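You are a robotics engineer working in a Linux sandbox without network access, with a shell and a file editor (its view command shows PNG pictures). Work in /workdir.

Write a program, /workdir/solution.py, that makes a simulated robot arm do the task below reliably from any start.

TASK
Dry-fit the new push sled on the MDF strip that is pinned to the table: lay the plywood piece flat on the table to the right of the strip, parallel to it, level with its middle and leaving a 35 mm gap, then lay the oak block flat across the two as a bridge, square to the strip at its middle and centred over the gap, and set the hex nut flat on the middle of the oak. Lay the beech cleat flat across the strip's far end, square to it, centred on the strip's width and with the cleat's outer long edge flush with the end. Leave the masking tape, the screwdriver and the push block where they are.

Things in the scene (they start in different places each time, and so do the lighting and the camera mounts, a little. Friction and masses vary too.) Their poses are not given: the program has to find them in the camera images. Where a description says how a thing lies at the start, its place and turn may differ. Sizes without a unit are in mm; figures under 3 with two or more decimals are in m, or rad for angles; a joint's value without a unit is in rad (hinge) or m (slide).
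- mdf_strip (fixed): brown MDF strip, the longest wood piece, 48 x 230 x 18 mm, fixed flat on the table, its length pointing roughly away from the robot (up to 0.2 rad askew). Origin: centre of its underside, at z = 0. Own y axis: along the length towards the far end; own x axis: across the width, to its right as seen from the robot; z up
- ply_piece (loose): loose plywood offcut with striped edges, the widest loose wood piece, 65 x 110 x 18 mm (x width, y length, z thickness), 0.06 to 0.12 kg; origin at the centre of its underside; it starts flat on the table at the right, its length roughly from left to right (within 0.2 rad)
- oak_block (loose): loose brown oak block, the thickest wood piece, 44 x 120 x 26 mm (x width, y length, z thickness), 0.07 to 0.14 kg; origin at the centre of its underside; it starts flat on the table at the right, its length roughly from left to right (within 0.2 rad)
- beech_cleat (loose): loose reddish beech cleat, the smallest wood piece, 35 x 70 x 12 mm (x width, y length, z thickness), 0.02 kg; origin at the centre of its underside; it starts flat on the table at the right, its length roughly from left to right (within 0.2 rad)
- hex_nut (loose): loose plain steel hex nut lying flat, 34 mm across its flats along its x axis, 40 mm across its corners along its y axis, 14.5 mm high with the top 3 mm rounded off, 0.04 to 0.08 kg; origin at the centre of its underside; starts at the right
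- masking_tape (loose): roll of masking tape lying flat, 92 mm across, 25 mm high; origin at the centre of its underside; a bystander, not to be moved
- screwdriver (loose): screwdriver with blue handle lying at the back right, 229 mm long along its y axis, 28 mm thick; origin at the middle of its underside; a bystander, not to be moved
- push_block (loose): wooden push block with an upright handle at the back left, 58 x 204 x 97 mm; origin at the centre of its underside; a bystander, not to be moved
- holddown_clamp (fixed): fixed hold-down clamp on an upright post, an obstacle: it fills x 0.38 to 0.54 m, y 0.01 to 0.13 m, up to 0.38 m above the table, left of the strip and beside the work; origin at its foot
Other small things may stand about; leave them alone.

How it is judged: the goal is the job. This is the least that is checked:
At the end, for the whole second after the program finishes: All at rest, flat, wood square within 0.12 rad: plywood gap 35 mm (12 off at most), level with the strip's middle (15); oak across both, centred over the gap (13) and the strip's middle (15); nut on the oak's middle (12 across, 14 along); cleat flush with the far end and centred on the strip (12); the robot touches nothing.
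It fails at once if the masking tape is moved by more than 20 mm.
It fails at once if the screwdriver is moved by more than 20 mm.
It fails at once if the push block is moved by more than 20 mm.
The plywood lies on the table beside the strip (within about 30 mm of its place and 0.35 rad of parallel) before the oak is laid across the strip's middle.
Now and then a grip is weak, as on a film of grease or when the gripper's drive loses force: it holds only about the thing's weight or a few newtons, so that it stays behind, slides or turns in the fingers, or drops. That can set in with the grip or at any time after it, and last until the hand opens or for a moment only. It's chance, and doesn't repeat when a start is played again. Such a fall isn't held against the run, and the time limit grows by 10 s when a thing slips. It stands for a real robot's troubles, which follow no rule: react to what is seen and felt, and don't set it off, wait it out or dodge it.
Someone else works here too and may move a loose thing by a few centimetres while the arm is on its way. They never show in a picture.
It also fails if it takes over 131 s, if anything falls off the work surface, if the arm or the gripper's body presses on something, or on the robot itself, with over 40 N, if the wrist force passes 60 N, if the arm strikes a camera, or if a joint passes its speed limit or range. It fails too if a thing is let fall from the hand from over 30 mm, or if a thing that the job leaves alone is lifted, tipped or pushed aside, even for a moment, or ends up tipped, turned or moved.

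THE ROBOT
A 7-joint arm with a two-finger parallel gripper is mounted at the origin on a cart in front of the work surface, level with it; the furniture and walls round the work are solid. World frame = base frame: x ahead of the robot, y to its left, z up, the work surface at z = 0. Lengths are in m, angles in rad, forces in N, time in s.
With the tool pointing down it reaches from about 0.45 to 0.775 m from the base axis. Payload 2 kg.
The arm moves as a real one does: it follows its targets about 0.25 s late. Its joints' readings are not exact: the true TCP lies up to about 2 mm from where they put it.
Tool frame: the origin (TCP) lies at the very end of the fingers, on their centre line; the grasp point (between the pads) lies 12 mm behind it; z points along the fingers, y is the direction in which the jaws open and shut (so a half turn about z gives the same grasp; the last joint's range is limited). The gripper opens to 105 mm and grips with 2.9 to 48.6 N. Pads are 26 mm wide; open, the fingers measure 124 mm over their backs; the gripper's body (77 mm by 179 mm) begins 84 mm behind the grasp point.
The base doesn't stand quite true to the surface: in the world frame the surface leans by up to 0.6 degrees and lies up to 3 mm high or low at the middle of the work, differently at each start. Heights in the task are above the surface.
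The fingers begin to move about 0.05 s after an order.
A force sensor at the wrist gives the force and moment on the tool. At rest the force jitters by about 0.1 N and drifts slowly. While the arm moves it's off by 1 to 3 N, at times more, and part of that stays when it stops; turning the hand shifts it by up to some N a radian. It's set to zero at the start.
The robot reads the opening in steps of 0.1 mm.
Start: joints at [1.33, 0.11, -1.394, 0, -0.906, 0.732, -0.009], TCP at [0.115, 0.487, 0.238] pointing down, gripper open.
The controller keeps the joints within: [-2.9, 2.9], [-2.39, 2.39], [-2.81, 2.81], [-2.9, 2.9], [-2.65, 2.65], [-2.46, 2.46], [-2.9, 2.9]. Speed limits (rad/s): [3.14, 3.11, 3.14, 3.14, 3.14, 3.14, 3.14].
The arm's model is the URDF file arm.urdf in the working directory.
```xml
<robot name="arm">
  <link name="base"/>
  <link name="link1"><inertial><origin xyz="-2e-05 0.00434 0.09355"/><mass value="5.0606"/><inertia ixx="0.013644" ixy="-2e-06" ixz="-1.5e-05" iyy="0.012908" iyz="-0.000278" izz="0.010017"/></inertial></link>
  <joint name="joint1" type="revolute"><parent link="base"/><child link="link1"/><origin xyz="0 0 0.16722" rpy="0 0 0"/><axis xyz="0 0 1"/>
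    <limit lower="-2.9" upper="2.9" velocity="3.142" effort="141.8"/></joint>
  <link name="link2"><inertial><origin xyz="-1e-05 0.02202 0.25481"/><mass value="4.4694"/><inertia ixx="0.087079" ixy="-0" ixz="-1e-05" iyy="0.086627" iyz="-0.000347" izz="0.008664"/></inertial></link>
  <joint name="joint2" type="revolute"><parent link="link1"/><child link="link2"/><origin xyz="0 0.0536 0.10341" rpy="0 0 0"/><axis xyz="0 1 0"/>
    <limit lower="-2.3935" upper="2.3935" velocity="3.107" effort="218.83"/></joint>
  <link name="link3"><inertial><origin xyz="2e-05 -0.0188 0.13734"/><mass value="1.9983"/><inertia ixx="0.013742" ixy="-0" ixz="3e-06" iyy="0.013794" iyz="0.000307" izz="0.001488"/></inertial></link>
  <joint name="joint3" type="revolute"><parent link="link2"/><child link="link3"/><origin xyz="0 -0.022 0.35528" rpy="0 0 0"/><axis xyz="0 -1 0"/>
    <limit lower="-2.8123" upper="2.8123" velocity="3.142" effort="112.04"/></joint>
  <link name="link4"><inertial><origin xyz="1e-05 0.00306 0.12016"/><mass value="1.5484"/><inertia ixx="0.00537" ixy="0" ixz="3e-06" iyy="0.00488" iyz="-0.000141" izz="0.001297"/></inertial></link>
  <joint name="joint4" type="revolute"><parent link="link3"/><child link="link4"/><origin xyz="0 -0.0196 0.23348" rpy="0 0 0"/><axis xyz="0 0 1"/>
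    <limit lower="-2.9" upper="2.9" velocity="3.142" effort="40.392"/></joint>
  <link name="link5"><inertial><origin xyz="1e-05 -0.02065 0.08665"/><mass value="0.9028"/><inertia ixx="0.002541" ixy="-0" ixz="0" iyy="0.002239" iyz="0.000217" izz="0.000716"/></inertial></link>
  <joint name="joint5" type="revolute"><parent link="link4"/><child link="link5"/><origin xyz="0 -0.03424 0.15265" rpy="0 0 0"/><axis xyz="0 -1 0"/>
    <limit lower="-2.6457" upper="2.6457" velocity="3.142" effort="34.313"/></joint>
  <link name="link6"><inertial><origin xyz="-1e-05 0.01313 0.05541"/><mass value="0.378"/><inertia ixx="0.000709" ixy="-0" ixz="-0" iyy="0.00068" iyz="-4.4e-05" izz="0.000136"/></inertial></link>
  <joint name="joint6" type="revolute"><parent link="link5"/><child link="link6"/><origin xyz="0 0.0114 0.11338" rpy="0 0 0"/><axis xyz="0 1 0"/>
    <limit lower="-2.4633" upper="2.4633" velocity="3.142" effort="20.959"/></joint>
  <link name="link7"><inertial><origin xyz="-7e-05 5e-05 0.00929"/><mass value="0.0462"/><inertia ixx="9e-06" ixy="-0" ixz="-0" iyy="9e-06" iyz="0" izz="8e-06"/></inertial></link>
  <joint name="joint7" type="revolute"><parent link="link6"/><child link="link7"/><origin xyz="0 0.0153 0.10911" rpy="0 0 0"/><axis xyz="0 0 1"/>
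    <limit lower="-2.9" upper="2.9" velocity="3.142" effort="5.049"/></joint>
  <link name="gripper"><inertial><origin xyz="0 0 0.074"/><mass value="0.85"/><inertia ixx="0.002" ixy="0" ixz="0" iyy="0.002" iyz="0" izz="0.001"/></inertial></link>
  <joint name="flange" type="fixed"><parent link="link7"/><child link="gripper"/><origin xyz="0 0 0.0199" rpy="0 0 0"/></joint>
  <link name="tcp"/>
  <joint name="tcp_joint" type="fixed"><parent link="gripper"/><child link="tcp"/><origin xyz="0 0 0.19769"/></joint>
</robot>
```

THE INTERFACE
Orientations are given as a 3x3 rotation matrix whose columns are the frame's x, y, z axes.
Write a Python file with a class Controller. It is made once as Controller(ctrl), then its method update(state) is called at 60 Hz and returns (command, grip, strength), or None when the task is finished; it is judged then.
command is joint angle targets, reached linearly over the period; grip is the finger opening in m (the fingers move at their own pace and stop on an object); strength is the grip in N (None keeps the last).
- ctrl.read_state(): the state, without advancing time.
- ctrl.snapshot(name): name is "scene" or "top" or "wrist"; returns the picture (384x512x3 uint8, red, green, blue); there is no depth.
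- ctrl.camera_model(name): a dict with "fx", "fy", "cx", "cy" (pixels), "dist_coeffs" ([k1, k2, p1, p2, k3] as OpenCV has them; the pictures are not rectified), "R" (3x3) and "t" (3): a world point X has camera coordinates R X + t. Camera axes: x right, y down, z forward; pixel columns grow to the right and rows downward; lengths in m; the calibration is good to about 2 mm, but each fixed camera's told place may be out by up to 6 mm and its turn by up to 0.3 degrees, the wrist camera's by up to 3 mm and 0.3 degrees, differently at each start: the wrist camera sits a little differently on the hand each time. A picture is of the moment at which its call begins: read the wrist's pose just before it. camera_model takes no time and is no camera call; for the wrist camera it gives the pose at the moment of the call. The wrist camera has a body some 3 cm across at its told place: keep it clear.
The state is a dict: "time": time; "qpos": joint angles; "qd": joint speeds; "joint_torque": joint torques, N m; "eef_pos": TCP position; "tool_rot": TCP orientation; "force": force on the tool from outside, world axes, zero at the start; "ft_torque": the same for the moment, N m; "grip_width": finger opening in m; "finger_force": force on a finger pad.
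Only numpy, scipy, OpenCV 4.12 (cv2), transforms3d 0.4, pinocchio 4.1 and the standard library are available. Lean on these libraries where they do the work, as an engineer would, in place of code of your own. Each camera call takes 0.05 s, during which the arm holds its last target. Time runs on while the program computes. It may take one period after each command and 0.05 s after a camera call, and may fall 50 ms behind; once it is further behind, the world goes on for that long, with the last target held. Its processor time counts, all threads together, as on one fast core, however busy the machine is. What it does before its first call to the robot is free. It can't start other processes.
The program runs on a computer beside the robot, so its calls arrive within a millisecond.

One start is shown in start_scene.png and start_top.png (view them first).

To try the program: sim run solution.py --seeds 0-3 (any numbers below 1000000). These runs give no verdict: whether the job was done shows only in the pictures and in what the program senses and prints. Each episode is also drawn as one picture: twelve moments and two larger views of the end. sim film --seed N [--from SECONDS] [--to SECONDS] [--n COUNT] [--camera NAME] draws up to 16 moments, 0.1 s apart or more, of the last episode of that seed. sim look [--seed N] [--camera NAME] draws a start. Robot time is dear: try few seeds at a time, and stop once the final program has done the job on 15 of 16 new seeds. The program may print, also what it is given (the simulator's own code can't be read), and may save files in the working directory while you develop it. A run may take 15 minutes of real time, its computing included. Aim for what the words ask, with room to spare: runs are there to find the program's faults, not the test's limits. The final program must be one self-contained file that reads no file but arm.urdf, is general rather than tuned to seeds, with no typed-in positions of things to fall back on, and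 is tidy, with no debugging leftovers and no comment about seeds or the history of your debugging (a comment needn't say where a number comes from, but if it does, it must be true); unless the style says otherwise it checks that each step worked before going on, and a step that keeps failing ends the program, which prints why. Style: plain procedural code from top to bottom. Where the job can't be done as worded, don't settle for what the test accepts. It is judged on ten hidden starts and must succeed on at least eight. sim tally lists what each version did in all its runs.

View /workdir/start_scene.png

View /workdir/start_top.png

```bash
cd /workdir; ls -la; sim --help; cat arm.urdf | head -5; nproc; which python python3; python3 -c "import cv2, pinocchio, scipy; print(cv2.__version__)"
```

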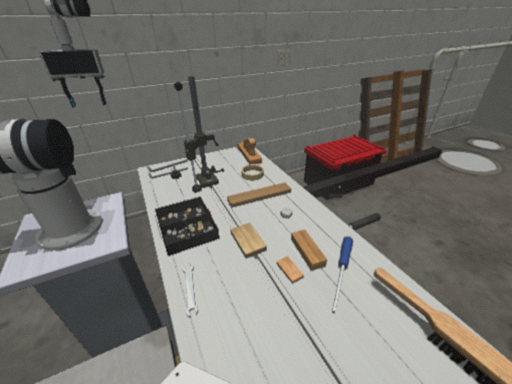

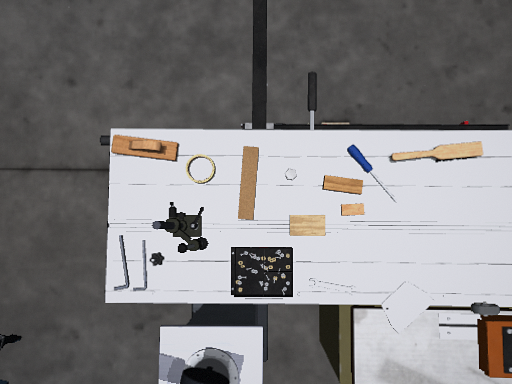

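```text
total 572
drwxr-xr-x  3 agent agent   4096 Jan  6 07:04 .
drwxr-xr-x 23 root  root    4096 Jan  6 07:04 ..
-rw-r--r--  1 agent agent   3462 Jan  1  1970 arm.urdf
drwxr-xr-x  2 agent agent   4096 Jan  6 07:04 pics
-rw-r--r--  1 agent agent 317019 Jan  1  1970 start_scene.png
-rw-r--r--  1 agent agent 246895 Jan  1  1970 start_top.png
usage: sim [-h] {run,look,film,tally} ...

positional arguments:
  {run,look,film,tally}

options:
  -h, --help            show this help message and exit
<robot name="arm">
  <link name="base"/>
  <link name="link1"><inertial><origin xyz="-2e-05 0.00434 0.09355"/><mass value="5.0606"/><inertia ixx="0.013644" ixy="-2e-06" ixz="-1.5e-05" iyy="0.012908" iyz="-0.000278" izz="0.010017"/></inertial></link>
  <joint name="joint1" type="revolute"><parent link="base"/><child link="link1"/><origin xyz="0 0 0.16722" rpy="0 0 0"/><axis xyz="0 0 1"/>
    <limit lower="-2.9" upper="2.9" velocity="3.142" effort="141.8"/></joint>
4
/bin/python
/bin/python3
4.12.0
```

```bash
cd /workdir; for c in run look film tally; do sim $c --help; done; ls pics; for s in 1 2 3 4 5 6; do sim look --seed $s --camera top; done; sim look --seed 1 --camera wrist; sim look --seed 1
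```

```text
usage: sim run [-h] [--seeds SEEDS] [--film] program

positional arguments:
  program

options:
  -h, --help     show this help message and exit
  --seeds SEEDS
  --film
usage: sim look [-h] [--seed SEED] [--camera CAMERA]

options:
  -h, --help       show this help message and exit
  --seed SEED
  --camera CAMERA
usage: sim film [-h] [--seed SEED] [--from START] [--to STOP] [--n N]
                [--camera CAMERA]

options:
  -h, --help       show this help message and exit
  --seed SEED
  --from START
  --to STOP
  --n N
  --camera CAMERA
usage: sim tally [-h] [program]

positional arguments:
  program

options:
  -h, --help  show this help message and exit
picture: /workdir/pics/look_1.png
picture: /workdir/pics/look_2.png
picture: /workdir/pics/look_3.png
picture: /workdir/pics/look_4.png
picture: /workdir/pics/look_5.png
picture: /workdir/pics/look_6.png
picture: /workdir/pics/look_7.png
picture: /workdir/pics/look_8.png
```

```bash
cd /workdir; python3 -c "
import cv2,numpy as np
ims=[cv2.imread(f'pics/look_{i}.png') for i in range(1,9)]
print([i.shape for i in ims])
c=[cv2.resize(i[100:320,90:430],None,fx=2,fy=2,interpolation=cv2.INTER_CUBIC) for i in ims[:6]]
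cv2.imwrite('m.png',np.vstack([np.hstack(c[i:i+2]) for i in (0,2,4)]))
"
```

View /workdir/m.png

View /workdir/pics/look_7.png

View /workdir/pics/look_8.png

```text
[(384, 512, 3), (384, 512, 3), (384, 512, 3), (384, 512, 3), (384, 512, 3), (384, 512, 3), (384, 512, 3), (384, 512, 3)]
```

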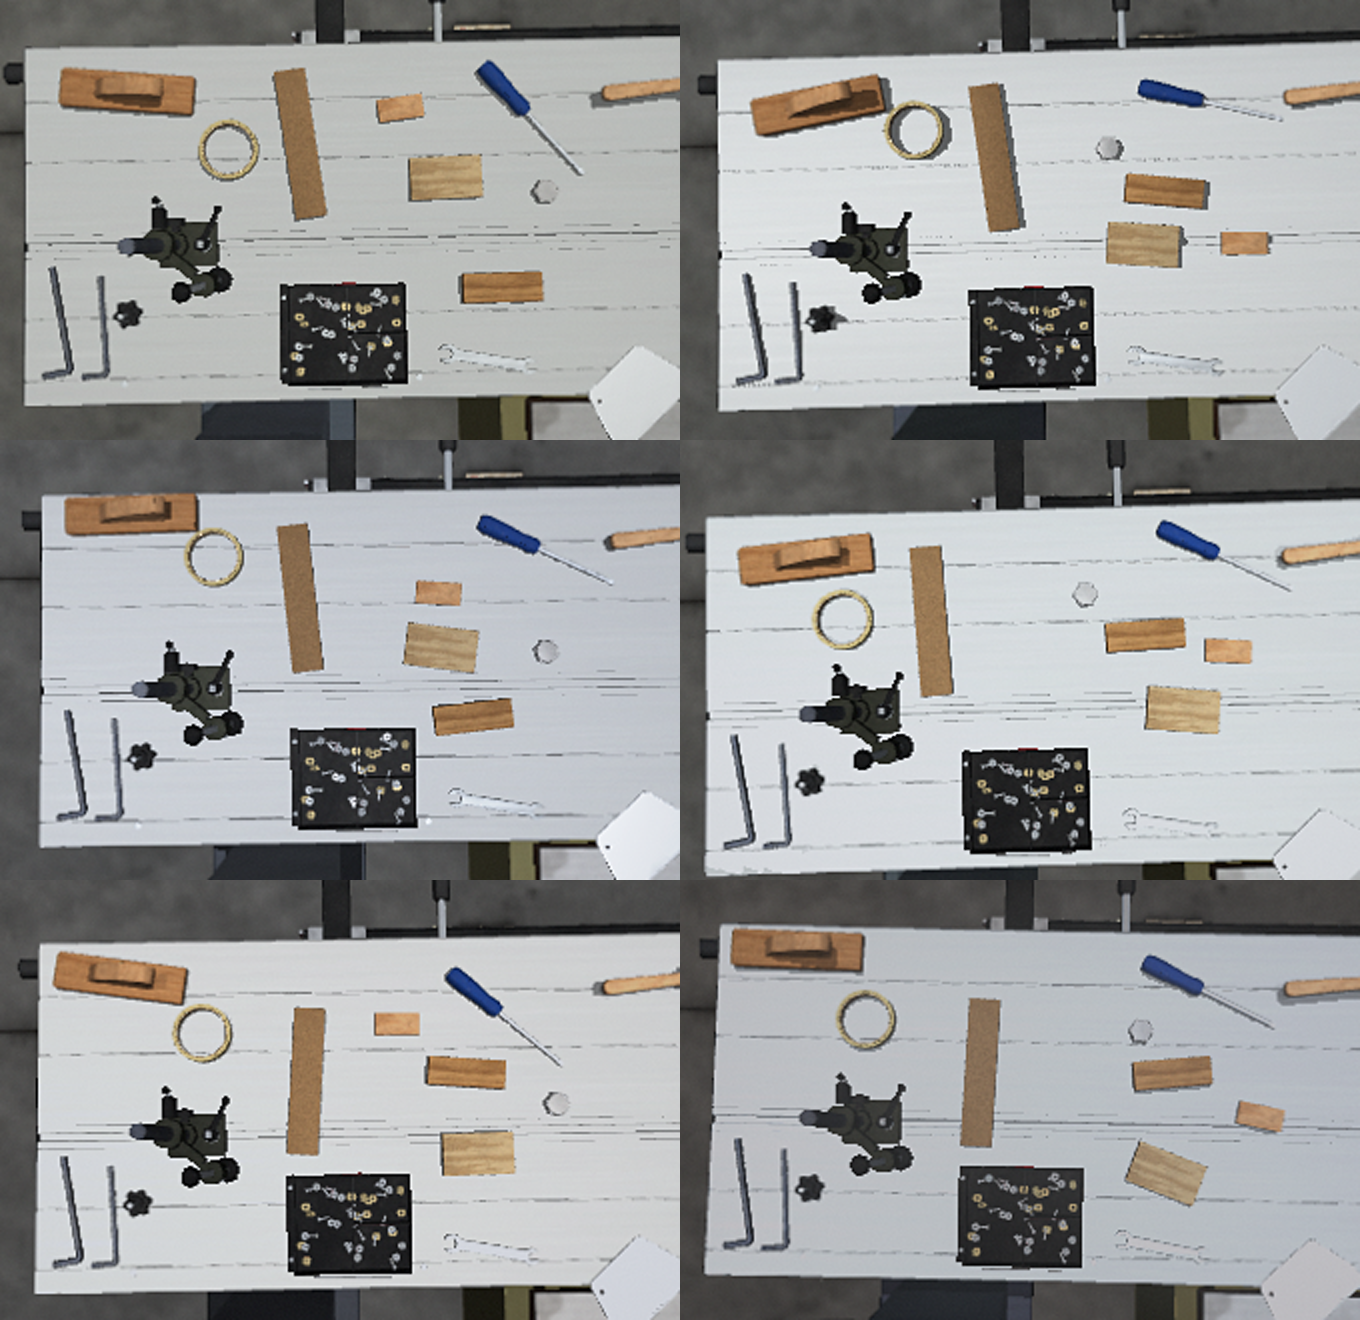

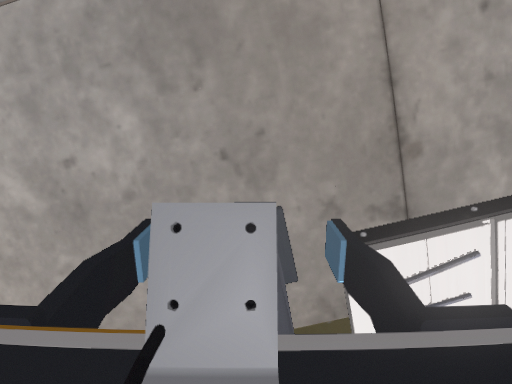

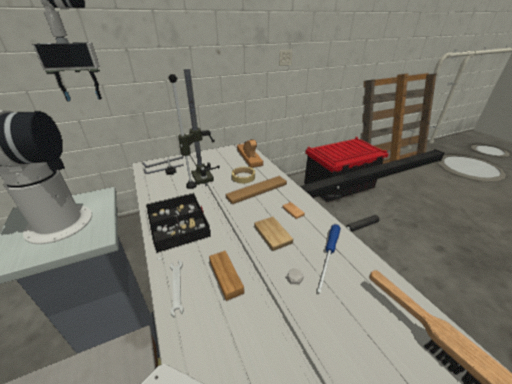

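```bash
cd /workdir; mkdir -p dev; cat > dev/p0.py <<'E'
import numpy as np
np.set_printoptions(precision=4,suppress=True)
class Controller:
    def __init__(s,c):
        s.c=c
        print(c.read_state())
        for n in ('top','scene','wrist'):
            m=c.camera_model(n); print(n,m); print('pos',-np.array(m['R']).T@m['t'])
        st=c.read_state(); m=c.camera_model('wrist');R=np.array(m['R']);T=np.array(st['tool_rot'])
        print('in tool',T.T@(-R.T@m['t']-st['eef_pos']),T.T@R.T)
    def update(s,st): return None
E
sim run dev/p0.py --seeds 1; ls pics
```

```text
seed 1: ran (1.3 s)
  peaks (forces smoothed over 0.04 s; joint_speed as a share of its limit): {'wrist_N': 0.02, 'joint_speed': 0.0}
  printed:
    {'time': 0.0, 'qpos': array([ 1.3301,  0.1107, -1.3946,  0.0001, -0.9061,  0.7317, -0.0089]), 'qd': array([-0.0028, -0.0001,  0.003 ,  0.0023,  0.0024,  0.0027,  0.0011]), 'joint_torque': array([ -0.1907, -20.9713,  20.5406,  -0.5632,   1.4925,  -0.0159,
             0.0068]), 'eef_pos': array([0.1148, 0.4864, 0.2379]), 'tool_rot': array([[-0.2297, -0.9733, -0.0004],
           [-0.9733,  0.2297, -0.0014],
           [ 0.0014,  0.0001, -1.    ]]), 'force': array([0., 0., 0.]), 'ft_torque': array([ 0.0026, -0.0059,  0.0018]), 'finger_force': 0.0, 'grip_width': 0.10516500000000001}
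    top {'fx': 492.29653793949825, 'fy': 492.29653793949825, 'cx': 263.44056783856274, 'cy': 192.39392350882605, 'dist_coeffs': array([0.0622, 0.    , 0.    , 0.    , 0.    ]), 'R': array([[-0.0193, -0.9998,  0.005 ],
           [-0.9988,  0.019 , -0.0443],
           [ 0.0442, -0.0059, -0.999 ]]), 't': array([-0.1473,  0.5441,  1.4994])}
    pos [ 0.4743 -0.1489  1.5228]
    scene {'fx': 256.4904293104712, 'fy': 256.4904293104712, 'cx': 255.47493679756178, 'cy': 194.80795327336395, 'dist_coeffs': array([0.0092, 0.    , 0.    , 0.    , 0.    ]), 'R': array([[ 0.9064, -0.4223, -0.0094],
           [-0.2455, -0.5086, -0.8252],
           [ 0.3437,  0.7503, -0.5647]]), 't': array([-0.5914,  0.0878,  0.7761])}
    pos [ 0.2909 -0.7873  0.5052]
    wrist {'fx': 298.5322015884553, 'fy': 298.5322015884553, 'cx': 257.80118897717904, 'cy': 194.24604035986746, 'dist_coeffs': array([-0.0541,  0.    ,  0.    ,  0.    ,  0.    ]), 'R': array([[ 0.9734, -0.2289,  0.0014],
           [-0.2224, -0.9442,  0.2428],
           [-0.0543, -0.2367, -0.9701]]), 't': array([-0.0084,  0.4531,  0.5421])}
    pos [0.1384 0.5542 0.4159]
    in tool [-0.0712 -0.0074 -0.1781] [[-0.0008  0.9704  0.2414]
     [-1.     -0.0004 -0.0016]
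     [-0.0015 -0.2414  0.9704]]
1 run
look_1.png
look_2.png
look_3.png
look_4.png
look_5.png
look_6.png
look_7.png
look_8.png
```

```bash
cd /workdir; for s in $(seq 7 30); do sim look --seed $s --camera top >/dev/null; done; python3 -c "
import cv2,numpy as np
ims=[cv2.imread(f'pics/look_{i}.png') for i in range(9,33)]
c=[cv2.resize(i[115:310,170:420],None,fx=1.6,fy=1.6,interpolation=cv2.INTER_CUBIC) for i in ims]
cv2.imwrite('m.png',np.vstack([np.hstack(c[i:i+4]) for i in range(0,24,4)]))
"
```

View /workdir/m.png

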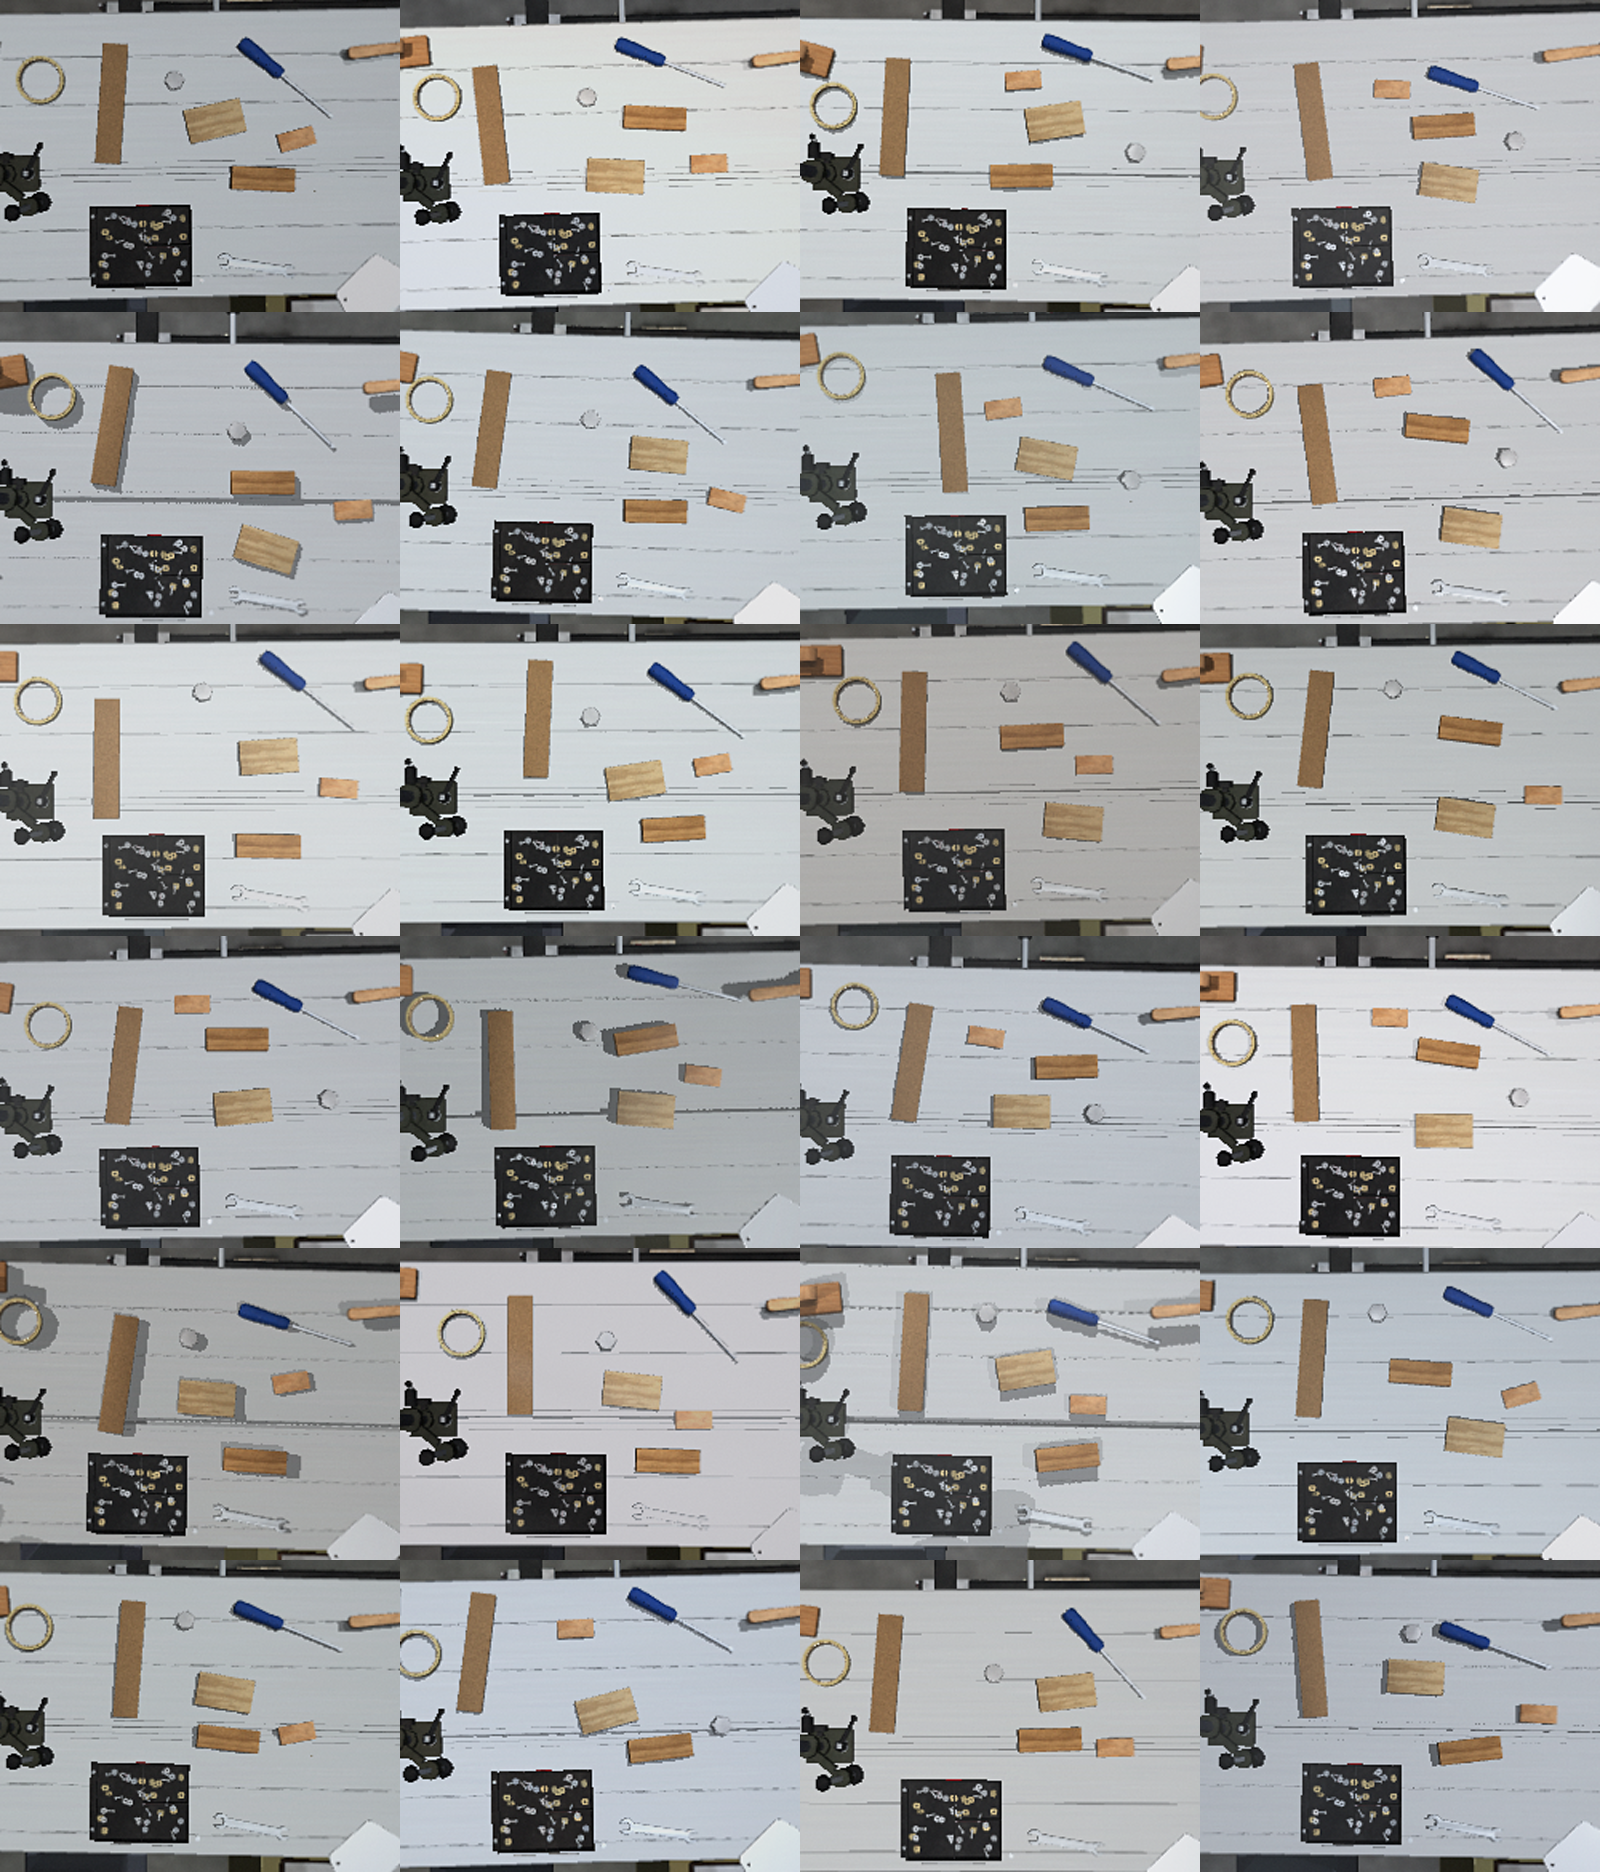

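```bash
cd /workdir; cat > dev/p1.py <<'E'
import numpy as np, pinocchio as pin, pickle, time, os
np.set_printoptions(precision=4,suppress=True)
M=pin.buildModelFromUrdf('arm.urdf'); D=M.createData(); F=M.getFrameId('tcp')
REST=np.array([0,0.3,-1.4,0,-0.8,0.65,0])
def rot(a):
    c,s=np.cos(a),np.sin(a); return np.array([[-c,-s,0],[-s,c,0],[0,0,-1.]])
def ik(p,a,q):
    q=q.copy()
    for i in range(30):
        pin.framesForwardKinematics(M,D,q); T=D.oMf[F]
        e=np.r_[p-T.translation,pin.log3(rot(a)@T.rotation.T)]
        J=pin.computeFrameJacobian(M,D,q,F,pin.LOCAL_WORLD_ALIGNED)
        J=np.vstack([J,[0,0,0,0,1,1,0]]); e=np.r_[e,-0.174-q[4]-q[5]]
        if np.abs(e).max()<1e-6:break
        q+=np.linalg.solve(J.T@J+1e-6*np.eye(7),J.T@e)
    return q
class Controller:
    def __init__(s,c):
        s.c=c; s.g=s.run(); s.log=[]; s.pics=[]
    def snap(s,n):
        st=s.c.read_state(); m=s.c.camera_model(n); im=s.c.snapshot(n); s.pics.append((n,m,im,st))
    def move(s,p,a,T):
        p=np.array(p); n=int(T*60)
        for i in range(1,n+1):
            u=i/n; u=u**3*(10-15*u+6*u*u)
            s.cur=s.p+(p-s.p)*u
            s.q=ik(s.cur,s.a+(a-s.a)*u,s.q); yield s.q,s.w,20
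        s.p,s.a=p,a
    def wait(s,T):
        for i in range(int(T*60)): yield s.q,s.w,20
    def run(s):
        st=s.c.read_state(); s.q=st['qpos'].copy(); s.p=st['eef_pos'].copy(); s.a=1.339; s.w=.105
        s.snap('top'); s.snap('scene')
        yield from s.move([.13,.47,.47],1.3,1.0)
        yield from s.move([.40,.27,.47],.4,1.0)
        yield from s.move([.5,-.2,.47],-.6,1.4)
        for p,a in [([.56,-.25,.25],-1.57),([.56,-.36,.2],-1.57),([.56,-.36,.12],-1.57),([.58,-.15,.15],-1.57),([.58,-.2,.15],0)]:
            yield from s.move(p,a,1.3); yield from s.wait(.7); s.snap('wrist'); print(s.q)
        s.snap('top'); s.snap('scene')
        s.w=0.04; yield from s.wait(1); s.snap('wrist')
        s.w=0.0; yield from s.wait(1); s.snap('wrist')
        k=len([f for f in os.listdir('dev') if f.startswith('d1_')])
        pickle.dump((s.pics,s.log),open(f'dev/d1_{os.getpid()}_{k}.pkl','wb'))
    def update(s,st):
        s.log.append((st,getattr(s,'cur',None)))
        return next(s.g,None)
E
sim run dev/p1.py --seeds 20; ls dev pics | tail -50 | grep -v look
```

```text
seed 20: ran (17.25 s)
  peaks (forces smoothed over 0.04 s; joint_speed as a share of its limit): {'wrist_N': 1.36, 'joint_speed': 0.69}; upsets: ['ply_piece was moved 26 mm at 6.1 s']
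  printed:
    [-0.4272  0.4443 -0.9559  0.     -0.9577  0.7837  1.1428]
    [-0.578   0.613  -0.8341 -0.     -0.9343  0.7603  0.992 ]
    [-0.578   0.6316 -0.9956  0.     -0.8442  0.6702  0.992 ]
    [-0.2605  0.4187 -1.2273  0.     -0.8348  0.6608  1.3095]
    [-0.3393  0.4603 -1.1708 -0.     -0.8423  0.6683 -0.3393]
seed 20 drawn, picture: /workdir/pics/film_2_20.png
1 run
dev:
d1_1302_0.pkl
p0.py
p1.py

pics:
film_2_20.png
```

```bash
cd /workdir; python3 -c "
import cv2,numpy as np,pickle,glob
P,L=pickle.load(open(glob.glob('dev/d1_*')[0],'rb'))
c=[p[2][:,:,::-1] for p in P[2:]]
cv2.imwrite('m.png',np.vstack([np.hstack(c[i:i+3]) for i in range(0,9,3)]))
np.set_printoptions(precision=4,suppress=True,linewidth=200)
for s,c in L[1::15]: print(round(s['time'],2),s['eef_pos'],s['eef_pos']-c,s['force'].round(2),round(s['grip_width'],4),round(s['finger_force'],2))
"
```

View /workdir/m.png

View /workdir/pics/film_2_20.png

```text
0.12 [0.1148 0.4864 0.2379] [-0.  0. -0.] [ 0.01 -0.02 -0.01] 0.1052 0.0
0.37 [0.1149 0.4868 0.2387] [-0.0017  0.0025 -0.0275] [-0.22  1.07 -0.24] 0.105 0.0
0.62 [0.1157 0.4842 0.2769] [-0.0071  0.0065 -0.0843] [-1.04  0.05 -2.57] 0.105 0.0
0.87 [0.1221 0.4804 0.3702] [-0.0066  0.009  -0.0797] [-2.67 -0.76  0.95] 0.105 0.0
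1.12 [0.1273 0.4755 0.4459] [-0.0027  0.0055 -0.0241] [0.94 0.28 1.63] 0.105 0.0
1.37 [0.1312 0.4697 0.4678] [-0.0317  0.024  -0.0022] [ 0.06 -0.15  0.99] 0.105 0.0
1.62 [0.1785 0.4383 0.4698] [-0.095   0.0745 -0.0002] [-1.12 -1.8  -0.31] 0.105 0.0
1.87 [0.2821 0.3638 0.4711] [-0.0945  0.0764  0.0011] [2.78 4.59 0.14] 0.105 0.0
2.12 [0.3691 0.2972 0.4712] [-0.0309  0.0272  0.0012] [ 4.17 -0.42 -0.12] 0.105 0.0
2.37 [0.3953 0.2724 0.4706] [-0.0097  0.0263  0.0006] [1.25 0.38 1.17] 0.105 0.0
2.62 [0.4075 0.2348 0.4695] [-0.019   0.0896 -0.0005] [1.36 0.88 0.13] 0.105 0.0
2.87 [0.4308 0.1326 0.4703] [-0.0281  0.1393  0.0003] [3.57 2.57 0.73] 0.105 0.0
3.12 [ 0.464  -0.0076  0.4713] [-0.023   0.1312  0.0013] [ 4.24 -1.53  2.03] 0.105 0.0
3.37 [ 0.4896 -0.1291  0.4715] [-0.0096  0.0674  0.0015] [ 2.82 -2.05  0.23] 0.105 0.0
3.62 [ 0.4983 -0.1863  0.4701] [-0.002   0.014   0.0015] [ 3.06 -3.    0.08] 0.105 0.0
3.87 [ 0.4989 -0.1975  0.4666] [-0.0095  0.0095  0.0275] [ 1.43 -2.32  1.73] 0.105 0.0
4.12 [ 0.5109 -0.2077  0.4308] [-0.0162  0.0149  0.0602] [ 2.36 -3.29  0.3 ] 0.105 0.0
4.37 [ 0.5293 -0.2229  0.3661] [-0.0181  0.0166  0.07  ] [ 2.67 -2.84 -2.37] 0.105 0.0
4.62 [ 0.5465 -0.2378  0.3022] [-0.0122  0.0111  0.0473] [ 4.25 -1.88 -0.75] 0.105 0.0
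4.87 [ 0.5556 -0.2459  0.2634] [-0.0044  0.0041  0.0134] [ 1.94 -3.69 -0.48] 0.105 0.0
5.12 [ 0.5592 -0.2489  0.2533] [-0.0008  0.0011  0.0033] [ 1.79 -3.78 -0.06] 0.105 0.0
5.37 [ 0.5598 -0.2497  0.2508] [-0.0002  0.0003  0.0008] [ 1.27 -4.25  0.16] 0.105 0.0
5.67 [ 0.56   -0.2499  0.2501] [-0.      0.0008  0.0005] [ 1.32 -3.75  0.38] 0.105 0.0
5.92 [ 0.5597 -0.2523  0.2483] [-0.0003  0.0132  0.0053] [ 1.61 -4.01  0.09] 0.105 0.0
6.17 [ 0.5586 -0.2688  0.2387] [-0.0014  0.0309  0.0113] [ 1.81 -3.48  1.58] 0.105 0.0
6.42 [ 0.5599 -0.3026  0.2255] [-0.0001  0.0343  0.015 ] [ 1.24 -3.94  0.93] 0.105 0.0
6.67 [ 0.56   -0.3366  0.2103] [0.     0.021  0.0091] [ 1.49 -3.69 -0.08] 0.105 0.0
6.92 [ 0.56   -0.3549  0.2021] [-0.      0.0051  0.0021] [ 1.31 -4.2  -0.38] 0.105 0.0
7.17 [ 0.5602 -0.359   0.2007] [0.0002 0.001  0.0007] [ 1.57 -3.98  0.25] 0.105 0.0
7.42 [ 0.5601 -0.3597  0.2002] [0.0001 0.0003 0.0002] [ 1.41 -3.95  0.13] 0.105 0.0
7.72 [ 0.56   -0.3599  0.2   ] [0.     0.0001 0.0005] [ 1.22 -3.97  0.05] 0.105 0.0
7.97 [ 0.5615 -0.3609  0.2002] [ 0.0015 -0.0009  0.0114] [ 1.14 -3.45  0.21] 0.105 0.0
8.22 [ 0.5611 -0.3607  0.1872] [ 0.0011 -0.0007  0.0234] [ 2.13 -3.17  0.33] 0.105 0.0
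8.47 [ 0.5603 -0.3602  0.1618] [ 0.0003 -0.0002  0.025 ] [ 1.56 -4.41  0.36] 0.105 0.0
8.72 [ 0.56   -0.3599  0.137 ] [-0.      0.0001  0.0152] [ 1.16 -3.83 -0.35] 0.105 0.0
8.97 [ 0.5599 -0.3599  0.1236] [-0.0001  0.0001  0.0036] [ 1.01 -3.95 -0.07] 0.105 0.0
9.22 [ 0.5601 -0.36    0.1208] [ 0.0001 -0.      0.0008] [ 1.47 -3.69  0.13] 0.105 0.0
9.47 [ 0.5601 -0.36    0.1202] [ 0.0001 -0.      0.0002] [ 1.45 -4.06  0.54] 0.105 0.0
9.77 [ 0.56 -0.36  0.12] [-0.0001 -0.0013 -0.0002] [ 1.66 -3.96  0.35] 0.105 0.0
10.02 [ 0.5578 -0.3578  0.1167] [-0.005  -0.0272 -0.0075] [ 1.57 -4.75 -0.51] 0.105 0.0
10.27 [ 0.5626 -0.3241  0.1238] [-0.0064 -0.059  -0.0098] [ 1.86 -4.87  0.4 ] 0.105 0.0
10.52 [ 0.5702 -0.2602  0.1342] [-0.0056 -0.0662 -0.0095] [ 2.02 -6.23  0.11] 0.105 0.0
10.77 [ 0.5767 -0.1954  0.1437] [-0.0029 -0.0406 -0.0056] [ 2.3  -3.15  0.85] 0.105 0.0
11.02 [ 0.5806 -0.1599  0.1488] [ 0.0006 -0.0099 -0.0012] [ 2.03 -3.74 -0.36] 0.105 0.0
11.27 [ 0.5812 -0.1523  0.1497] [ 0.0012 -0.0023 -0.0003] [ 1.13 -3.93  0.14] 0.105 0.0
11.52 [ 0.5811 -0.1509  0.15  ] [ 0.0011 -0.0009 -0.    ] [ 1.59 -4.09  0.38] 0.105 0.0
11.82 [ 0.5802 -0.1501  0.15  ] [ 0.0002  0.0002 -0.    ] [ 1.46 -3.71  0.05] 0.105 0.0
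12.07 [ 0.58   -0.1501  0.15  ] [ 0.      0.0069 -0.    ] [ 1.37 -4.05  0.43] 0.105 0.0
12.32 [ 0.5786 -0.1533  0.1502] [-0.0014  0.0193  0.0002] [ 2.1  -3.36  0.45] 0.105 0.0
12.57 [ 0.5789 -0.1681  0.151 ] [-0.0011  0.0214  0.001 ] [ 2.18 -1.98 -0.78] 0.105 0.0
12.82 [ 0.579  -0.1835  0.151 ] [-0.001   0.0154  0.001 ] [ 3.02 -2.8  -1.51] 0.105 0.0
13.07 [ 0.5791 -0.1921  0.1509] [-0.0009  0.0079  0.0009] [ 2.73 -0.75  0.85] 0.105 0.0
13.32 [ 0.5796 -0.1956  0.151 ] [-0.0004  0.0044  0.001 ] [ 2.25 -0.63  0.07] 0.105 0.0
13.57 [ 0.5799 -0.1991  0.1501] [-0.0001  0.0009  0.0001] [ 2.44 -0.68  0.1 ] 0.105 0.0
13.97 [ 0.58 -0.2   0.15] [ 0.  0. -0.] [ 2.17 -0.96  0.2 ] 0.0991 0.0
14.22 [ 0.5801 -0.2     0.15  ] [ 0.0001 -0.      0.    ] [ 2.31 -0.89  0.02] 0.0574 0.0
14.47 [ 0.5801 -0.2     0.15  ] [ 0.0001 -0.      0.    ] [ 2.25 -0.87  0.2 ] 0.0401 0.0
14.72 [ 0.5798 -0.1999  0.15  ] [-0.0002  0.0001 -0.    ] [ 2.26 -0.92  0.1 ] 0.04 0.0
15.02 [ 0.5798 -0.1999  0.15  ] [-0.0002  0.0001 -0.    ] [ 2.31 -0.88  0.2 ] 0.0341 0.0
15.27 [ 0.5798 -0.1999  0.15  ] [-0.0002  0.0001 -0.    ] [ 2.24 -1.03  0.02] 0.0012 0.0
15.52 [ 0.5796 -0.1998  0.15  ] [-0.0004  0.0002 -0.    ] [ 2.32 -0.97  0.07] 0.0005 0.0
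15.77 [ 0.5796 -0.1998  0.15  ] [-0.0004  0.0002 -0.    ] [ 2.39 -0.85  0.14] 0.0005 0.0
```

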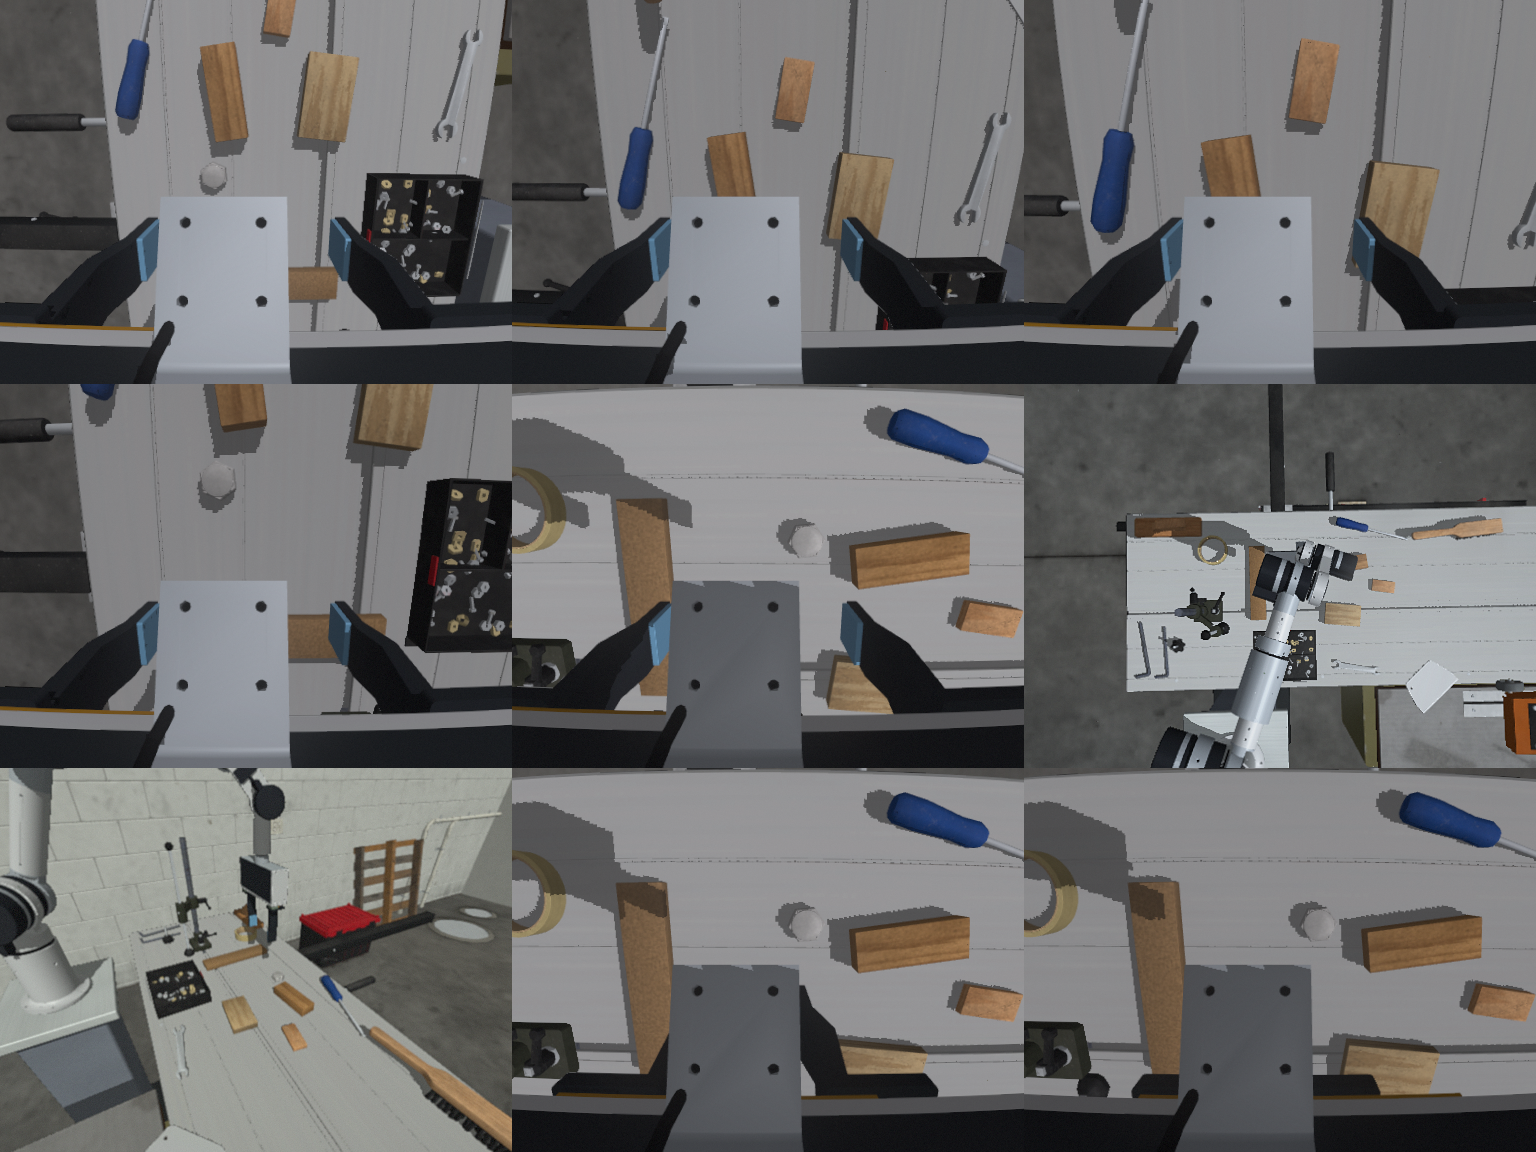

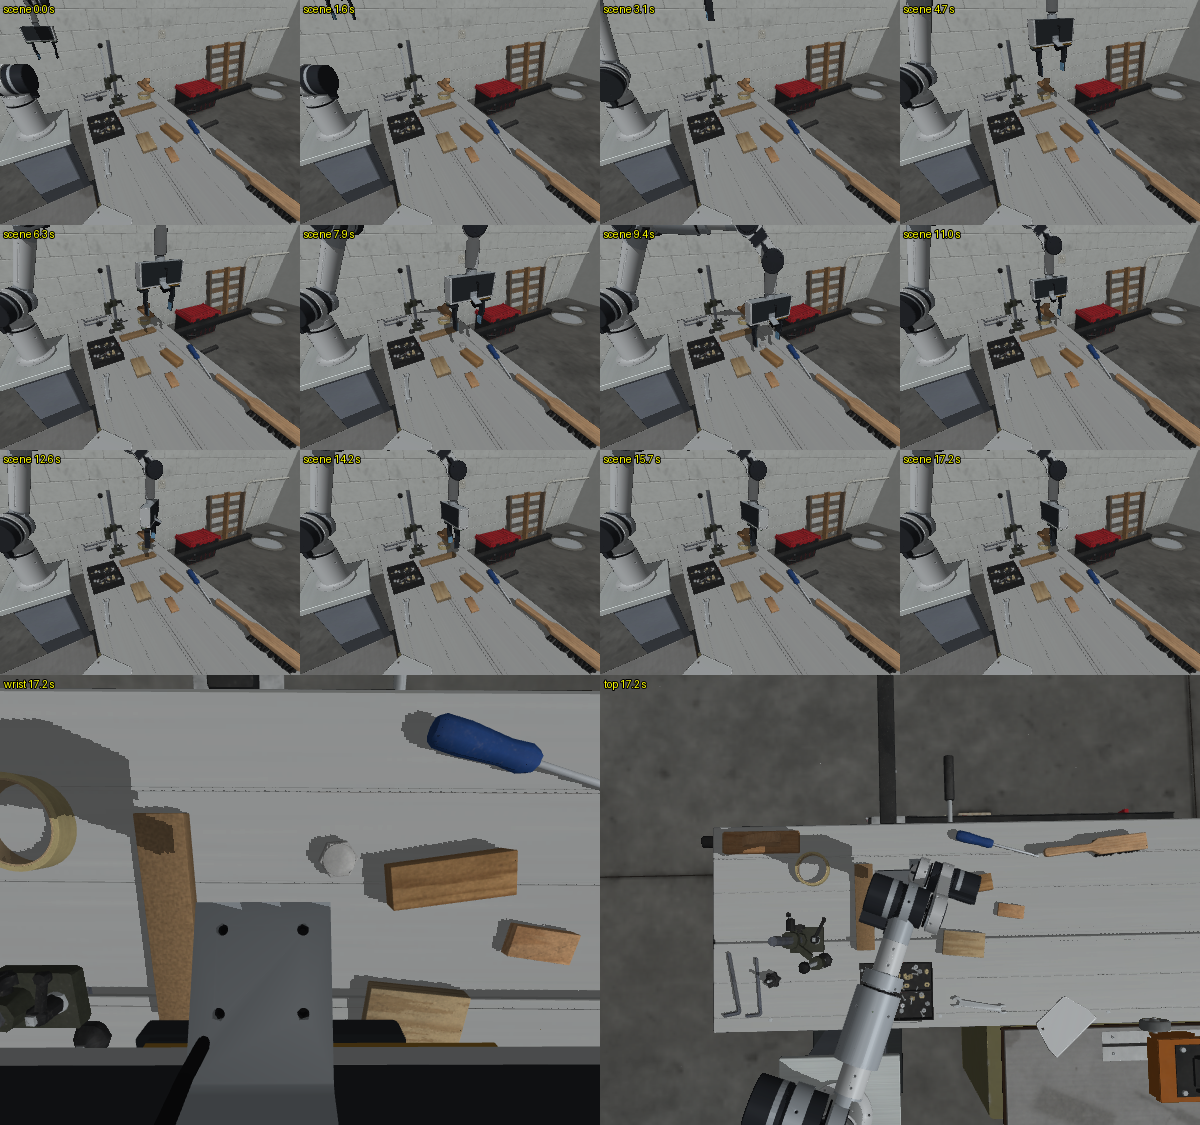

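```bash
cd /workdir; cat > dev/p2.py <<'E'
exec(open('dev/p1.py').read().replace('class Controller','class B'))
class Controller(B):
    def run(s):
        st=s.c.read_state(); s.q=st['qpos'].copy(); s.p=st['eef_pos'].copy(); s.a=1.339; s.w=.105
        s.snap('top'); s.snap('scene')
        yield from s.move([.13,.47,.47],1.3,1.0)
        yield from s.move([.40,.27,.47],1.3,1.0)
        yield from s.move([.5,-.2,.47],1.3,1.4)
        for p,a in [([.56,-.2,.17],0),([.56,-.2,.17],1.57),([.64,-.40,.17],1.57),([.55,-.56,.17],1.57),([.56,-.21,.1],1.57)]:
            yield from s.move(p,a,1.3); yield from s.wait(.7); s.snap('wrist')
        s.snap('scene')
        s.w=.05
        for v in (.012,.03):
            yield from s.move([.56,-.21,.02],1.57,1); yield from s.wait(.5)
            f0=s.c.read_state()['force'][2]; out=[]
            while s.p[2]>-.02:
                s.p=s.p-[0,0,v/60]; s.q=ik(s.p,s.a,s.q); yield s.q,s.w,20
                st=s.c.read_state(); out.append((s.p[2]*1e3,st['eef_pos'][2]*1e3,st['force'][2]-f0))
                if out[-1][2]>3: break
            s.p[2]=st['eef_pos'][2]+.001; s.q=ik(s.p,s.a,s.q)
            for i in range(24):
                yield s.q,s.w,20
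                st=s.c.read_state(); out.append((s.p[2]*1e3,st['eef_pos'][2]*1e3,st['force'][2]-f0))
            o=np.array(out); print('noise',o[:-35,2].min(),o[:-35,2].max()); print(o[-30:].round(1).T)
        pickle.dump((s.pics,s.log),open(f'dev/d2.pkl','wb'))
E
sim run dev/p2.py --seeds 8
python3 -c "
import cv2,numpy as np,pickle,glob
P,L=pickle.load(open('dev/d2.pkl','rb'))
P1,L=pickle.load(open(glob.glob('dev/d1_*')[0],'rb'))
c=[p[2][:,:,::-1] for p in P[2:]]
c[5]=cv2.resize(c[5][90:234,170:362],(512,384),interpolation=cv2.INTER_CUBIC)
def ch(im):
    l=np.log(im.astype(np.float32)+8); a=l[...,2]-l[...,1]; b=l[...,1]-l[...,0]
    return np.clip(np.dstack([b*0+60,b*350,a*450]),0,255).astype(np.uint8)
c+=[ch(c[1]),ch(c[2]),ch(P1[6][2][:,:,::-1])]
cv2.imwrite('m.png',np.vstack([np.hstack(c[i:i+3]) for i in range(0,9,3)]))
"
```

View /workdir/m.png

```text
seed 8: stopped at 14.46 s: the arm or the gripper's body pressed on something with over 40 N (arm upper2 on parts_box_c7) (14.46 s)
  peaks (forces smoothed over 0.04 s; joint_speed as a share of its limit): {'wrist_N': 10.7, 'joint_speed': 1.08}; upsets: ['ply_piece was moved 16 mm at 12.6 s']
seed 8 drawn, picture: /workdir/pics/film_3_8.png
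1 run
Traceback (most recent call last):
  File "<string>", line 3, in <module>
    P,L=pickle.load(open('dev/d2.pkl','rb'))
                    ~~~~^^^^^^^^^^^^^^^^^^^
FileNotFoundError: [Errno 2] No such file or directory: 'dev/d2.pkl'
```

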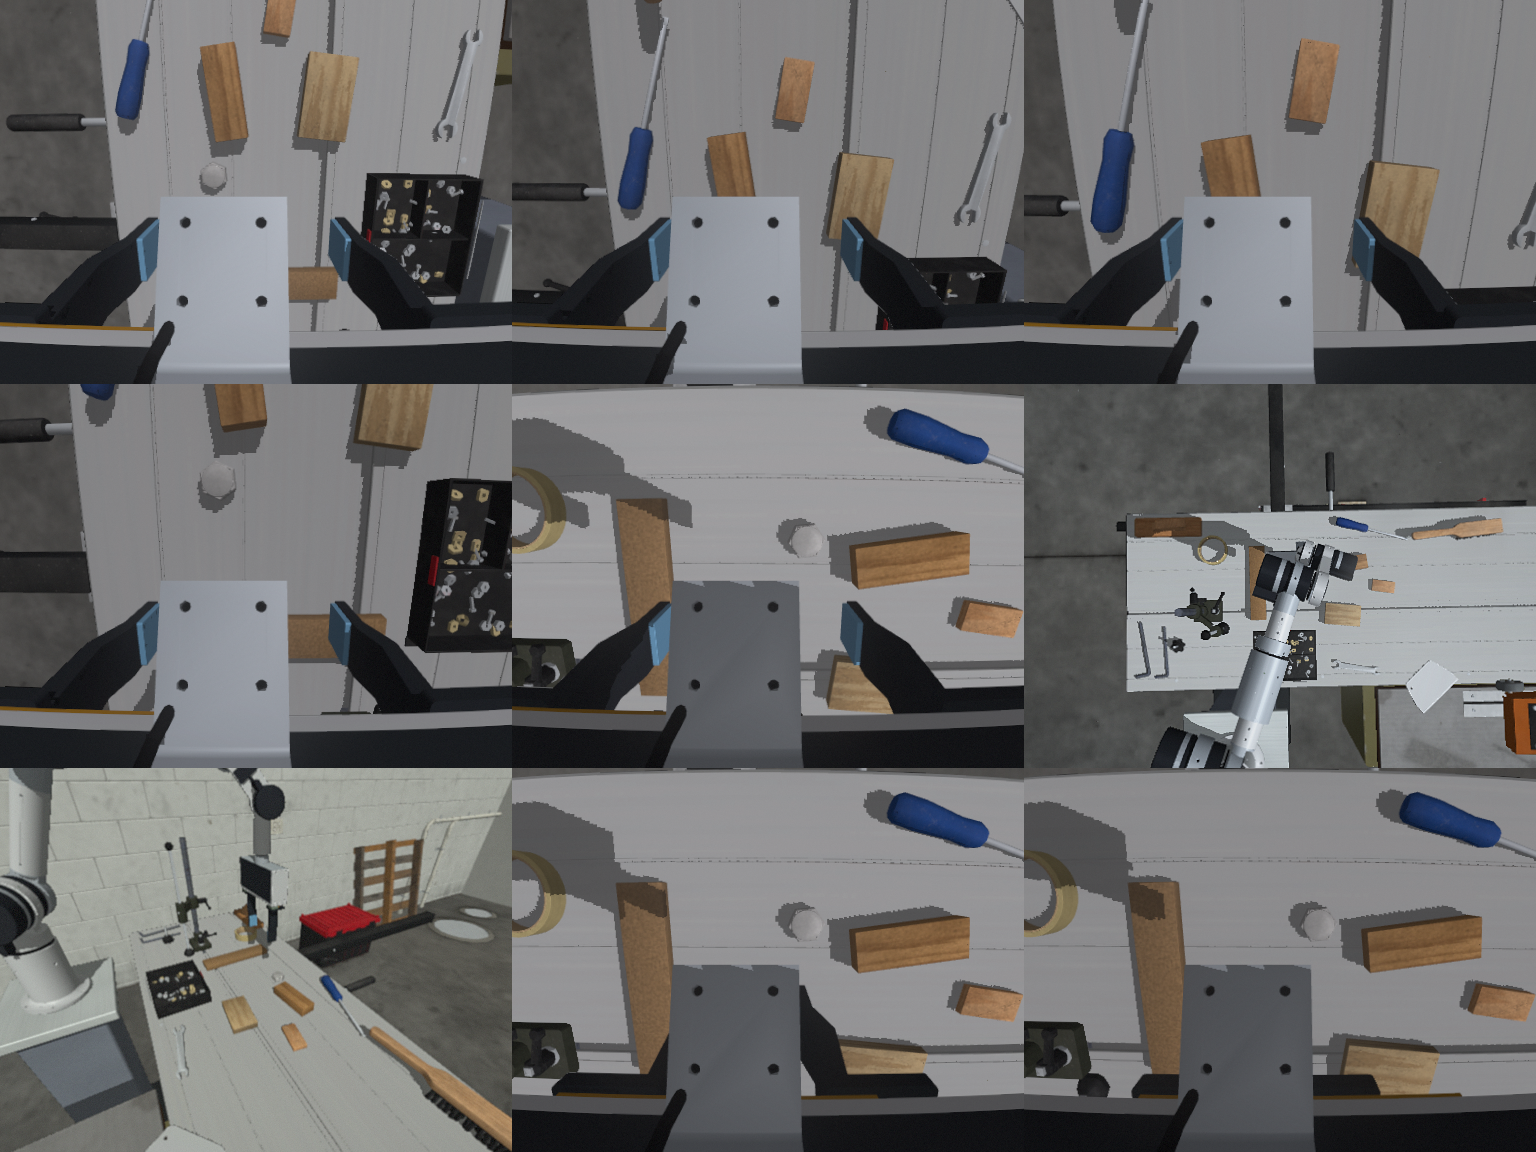

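```bash
cd /workdir; sed -i 's/J=np.vstack(\[J,\[0,0,0,0,1,1,0\]\]); e=np.r_\[e,-0.174-q\[4\]-q\[5\]\]/J=np.vstack([J,[0,0,-.65,0,1,0,0]]); e=np.r_[e,.65*q[2]-q[4]]/' dev/p1.py
python3 - <<'E'
exec(open('dev/p1.py').read())
q=np.array([0,.4,-1.2,0,-.8,.7,0])
for p in [(.48,0,.47),(.55,0,.47),(.45,0,0),(.4,0,0),(.55,0,0),(.7,0,.17),(.75,0,.17),(.78,0,.17),(.8,0,.17),(.8,0,0),(.7,0,.3)]:
    q=ik(np.array(p),0,q); pin.framesForwardKinematics(M,D,q); print(p,q,[D.oMi[i].translation[[0,2]].round(2) for i in (3,5,6)])
E
sed -i 's/\[.55,-.56,.17\]/[.52,-.56,.17]/' dev/p2.py
```

```text
(0.48, 0, 0.47) [-0.0093  0.0839 -0.9814 -0.     -0.6379  1.4385 -0.0093] [array([0.03, 0.62]), array([0.37, 0.81]), array([0.48, 0.8 ])]
(0.55, 0, 0.47) [-0.0081  0.2798 -0.7889  0.     -0.5128  1.5601 -0.0081] [array([0.1 , 0.61]), array([0.44, 0.8 ]), array([0.55, 0.8 ])]
(0.45, 0, 0) [-0.0099  0.2983 -1.7288 -0.     -1.1237 -0.0093 -0.0099] [array([0.1 , 0.61]), array([0.45, 0.44]), array([0.45, 0.33])]
(0.4, 0, 0) [-0.0112  0.2018 -1.8522  0.     -1.2039 -0.1163 -0.0112] [array([0.07, 0.62]), array([0.41, 0.44]), array([0.4 , 0.33])]
(0.55, 0, 0) [-0.0081  0.4909 -1.4698  0.     -0.9554  0.2256 -0.0081] [array([0.17, 0.58]), array([0.52, 0.44]), array([0.55, 0.33])]
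(0.7, 0, 0.17) [-0.0064  0.661  -0.8935  0.     -0.5808  1.0063 -0.0064] [array([0.22, 0.55]), array([0.6 , 0.56]), array([0.7, 0.5])]
(0.75, 0, 0.17) [-0.0059  0.8186 -0.6864  0.     -0.4461  1.1905 -0.0059] [array([0.26, 0.51]), array([0.64, 0.54]), array([0.75, 0.5 ])]
(0.78, 0, 0.17) [-0.0057  0.9349 -0.5281  0.     -0.3432  1.3353 -0.0057] [array([0.29, 0.48]), array([0.67, 0.52]), array([0.78, 0.5 ])]
(0.8, 0, 0.17) [-0.0056  1.0338 -0.3903  0.     -0.2537  1.4638 -0.0056] [array([0.31, 0.45]), array([0.69, 0.51]), array([0.8, 0.5])]
(0.8, 0, 0) [-0.0056  1.1068 -0.5884  0.     -0.3825  1.064  -0.0056] [array([0.32, 0.43]), array([0.7 , 0.38]), array([0.8 , 0.33])]
(0.7, 0, 0.3) [-0.0064  0.6475 -0.6764  0.     -0.4396  1.3781 -0.0064] [array([0.21, 0.55]), array([0.59, 0.65]), array([0.7 , 0.63])]
```

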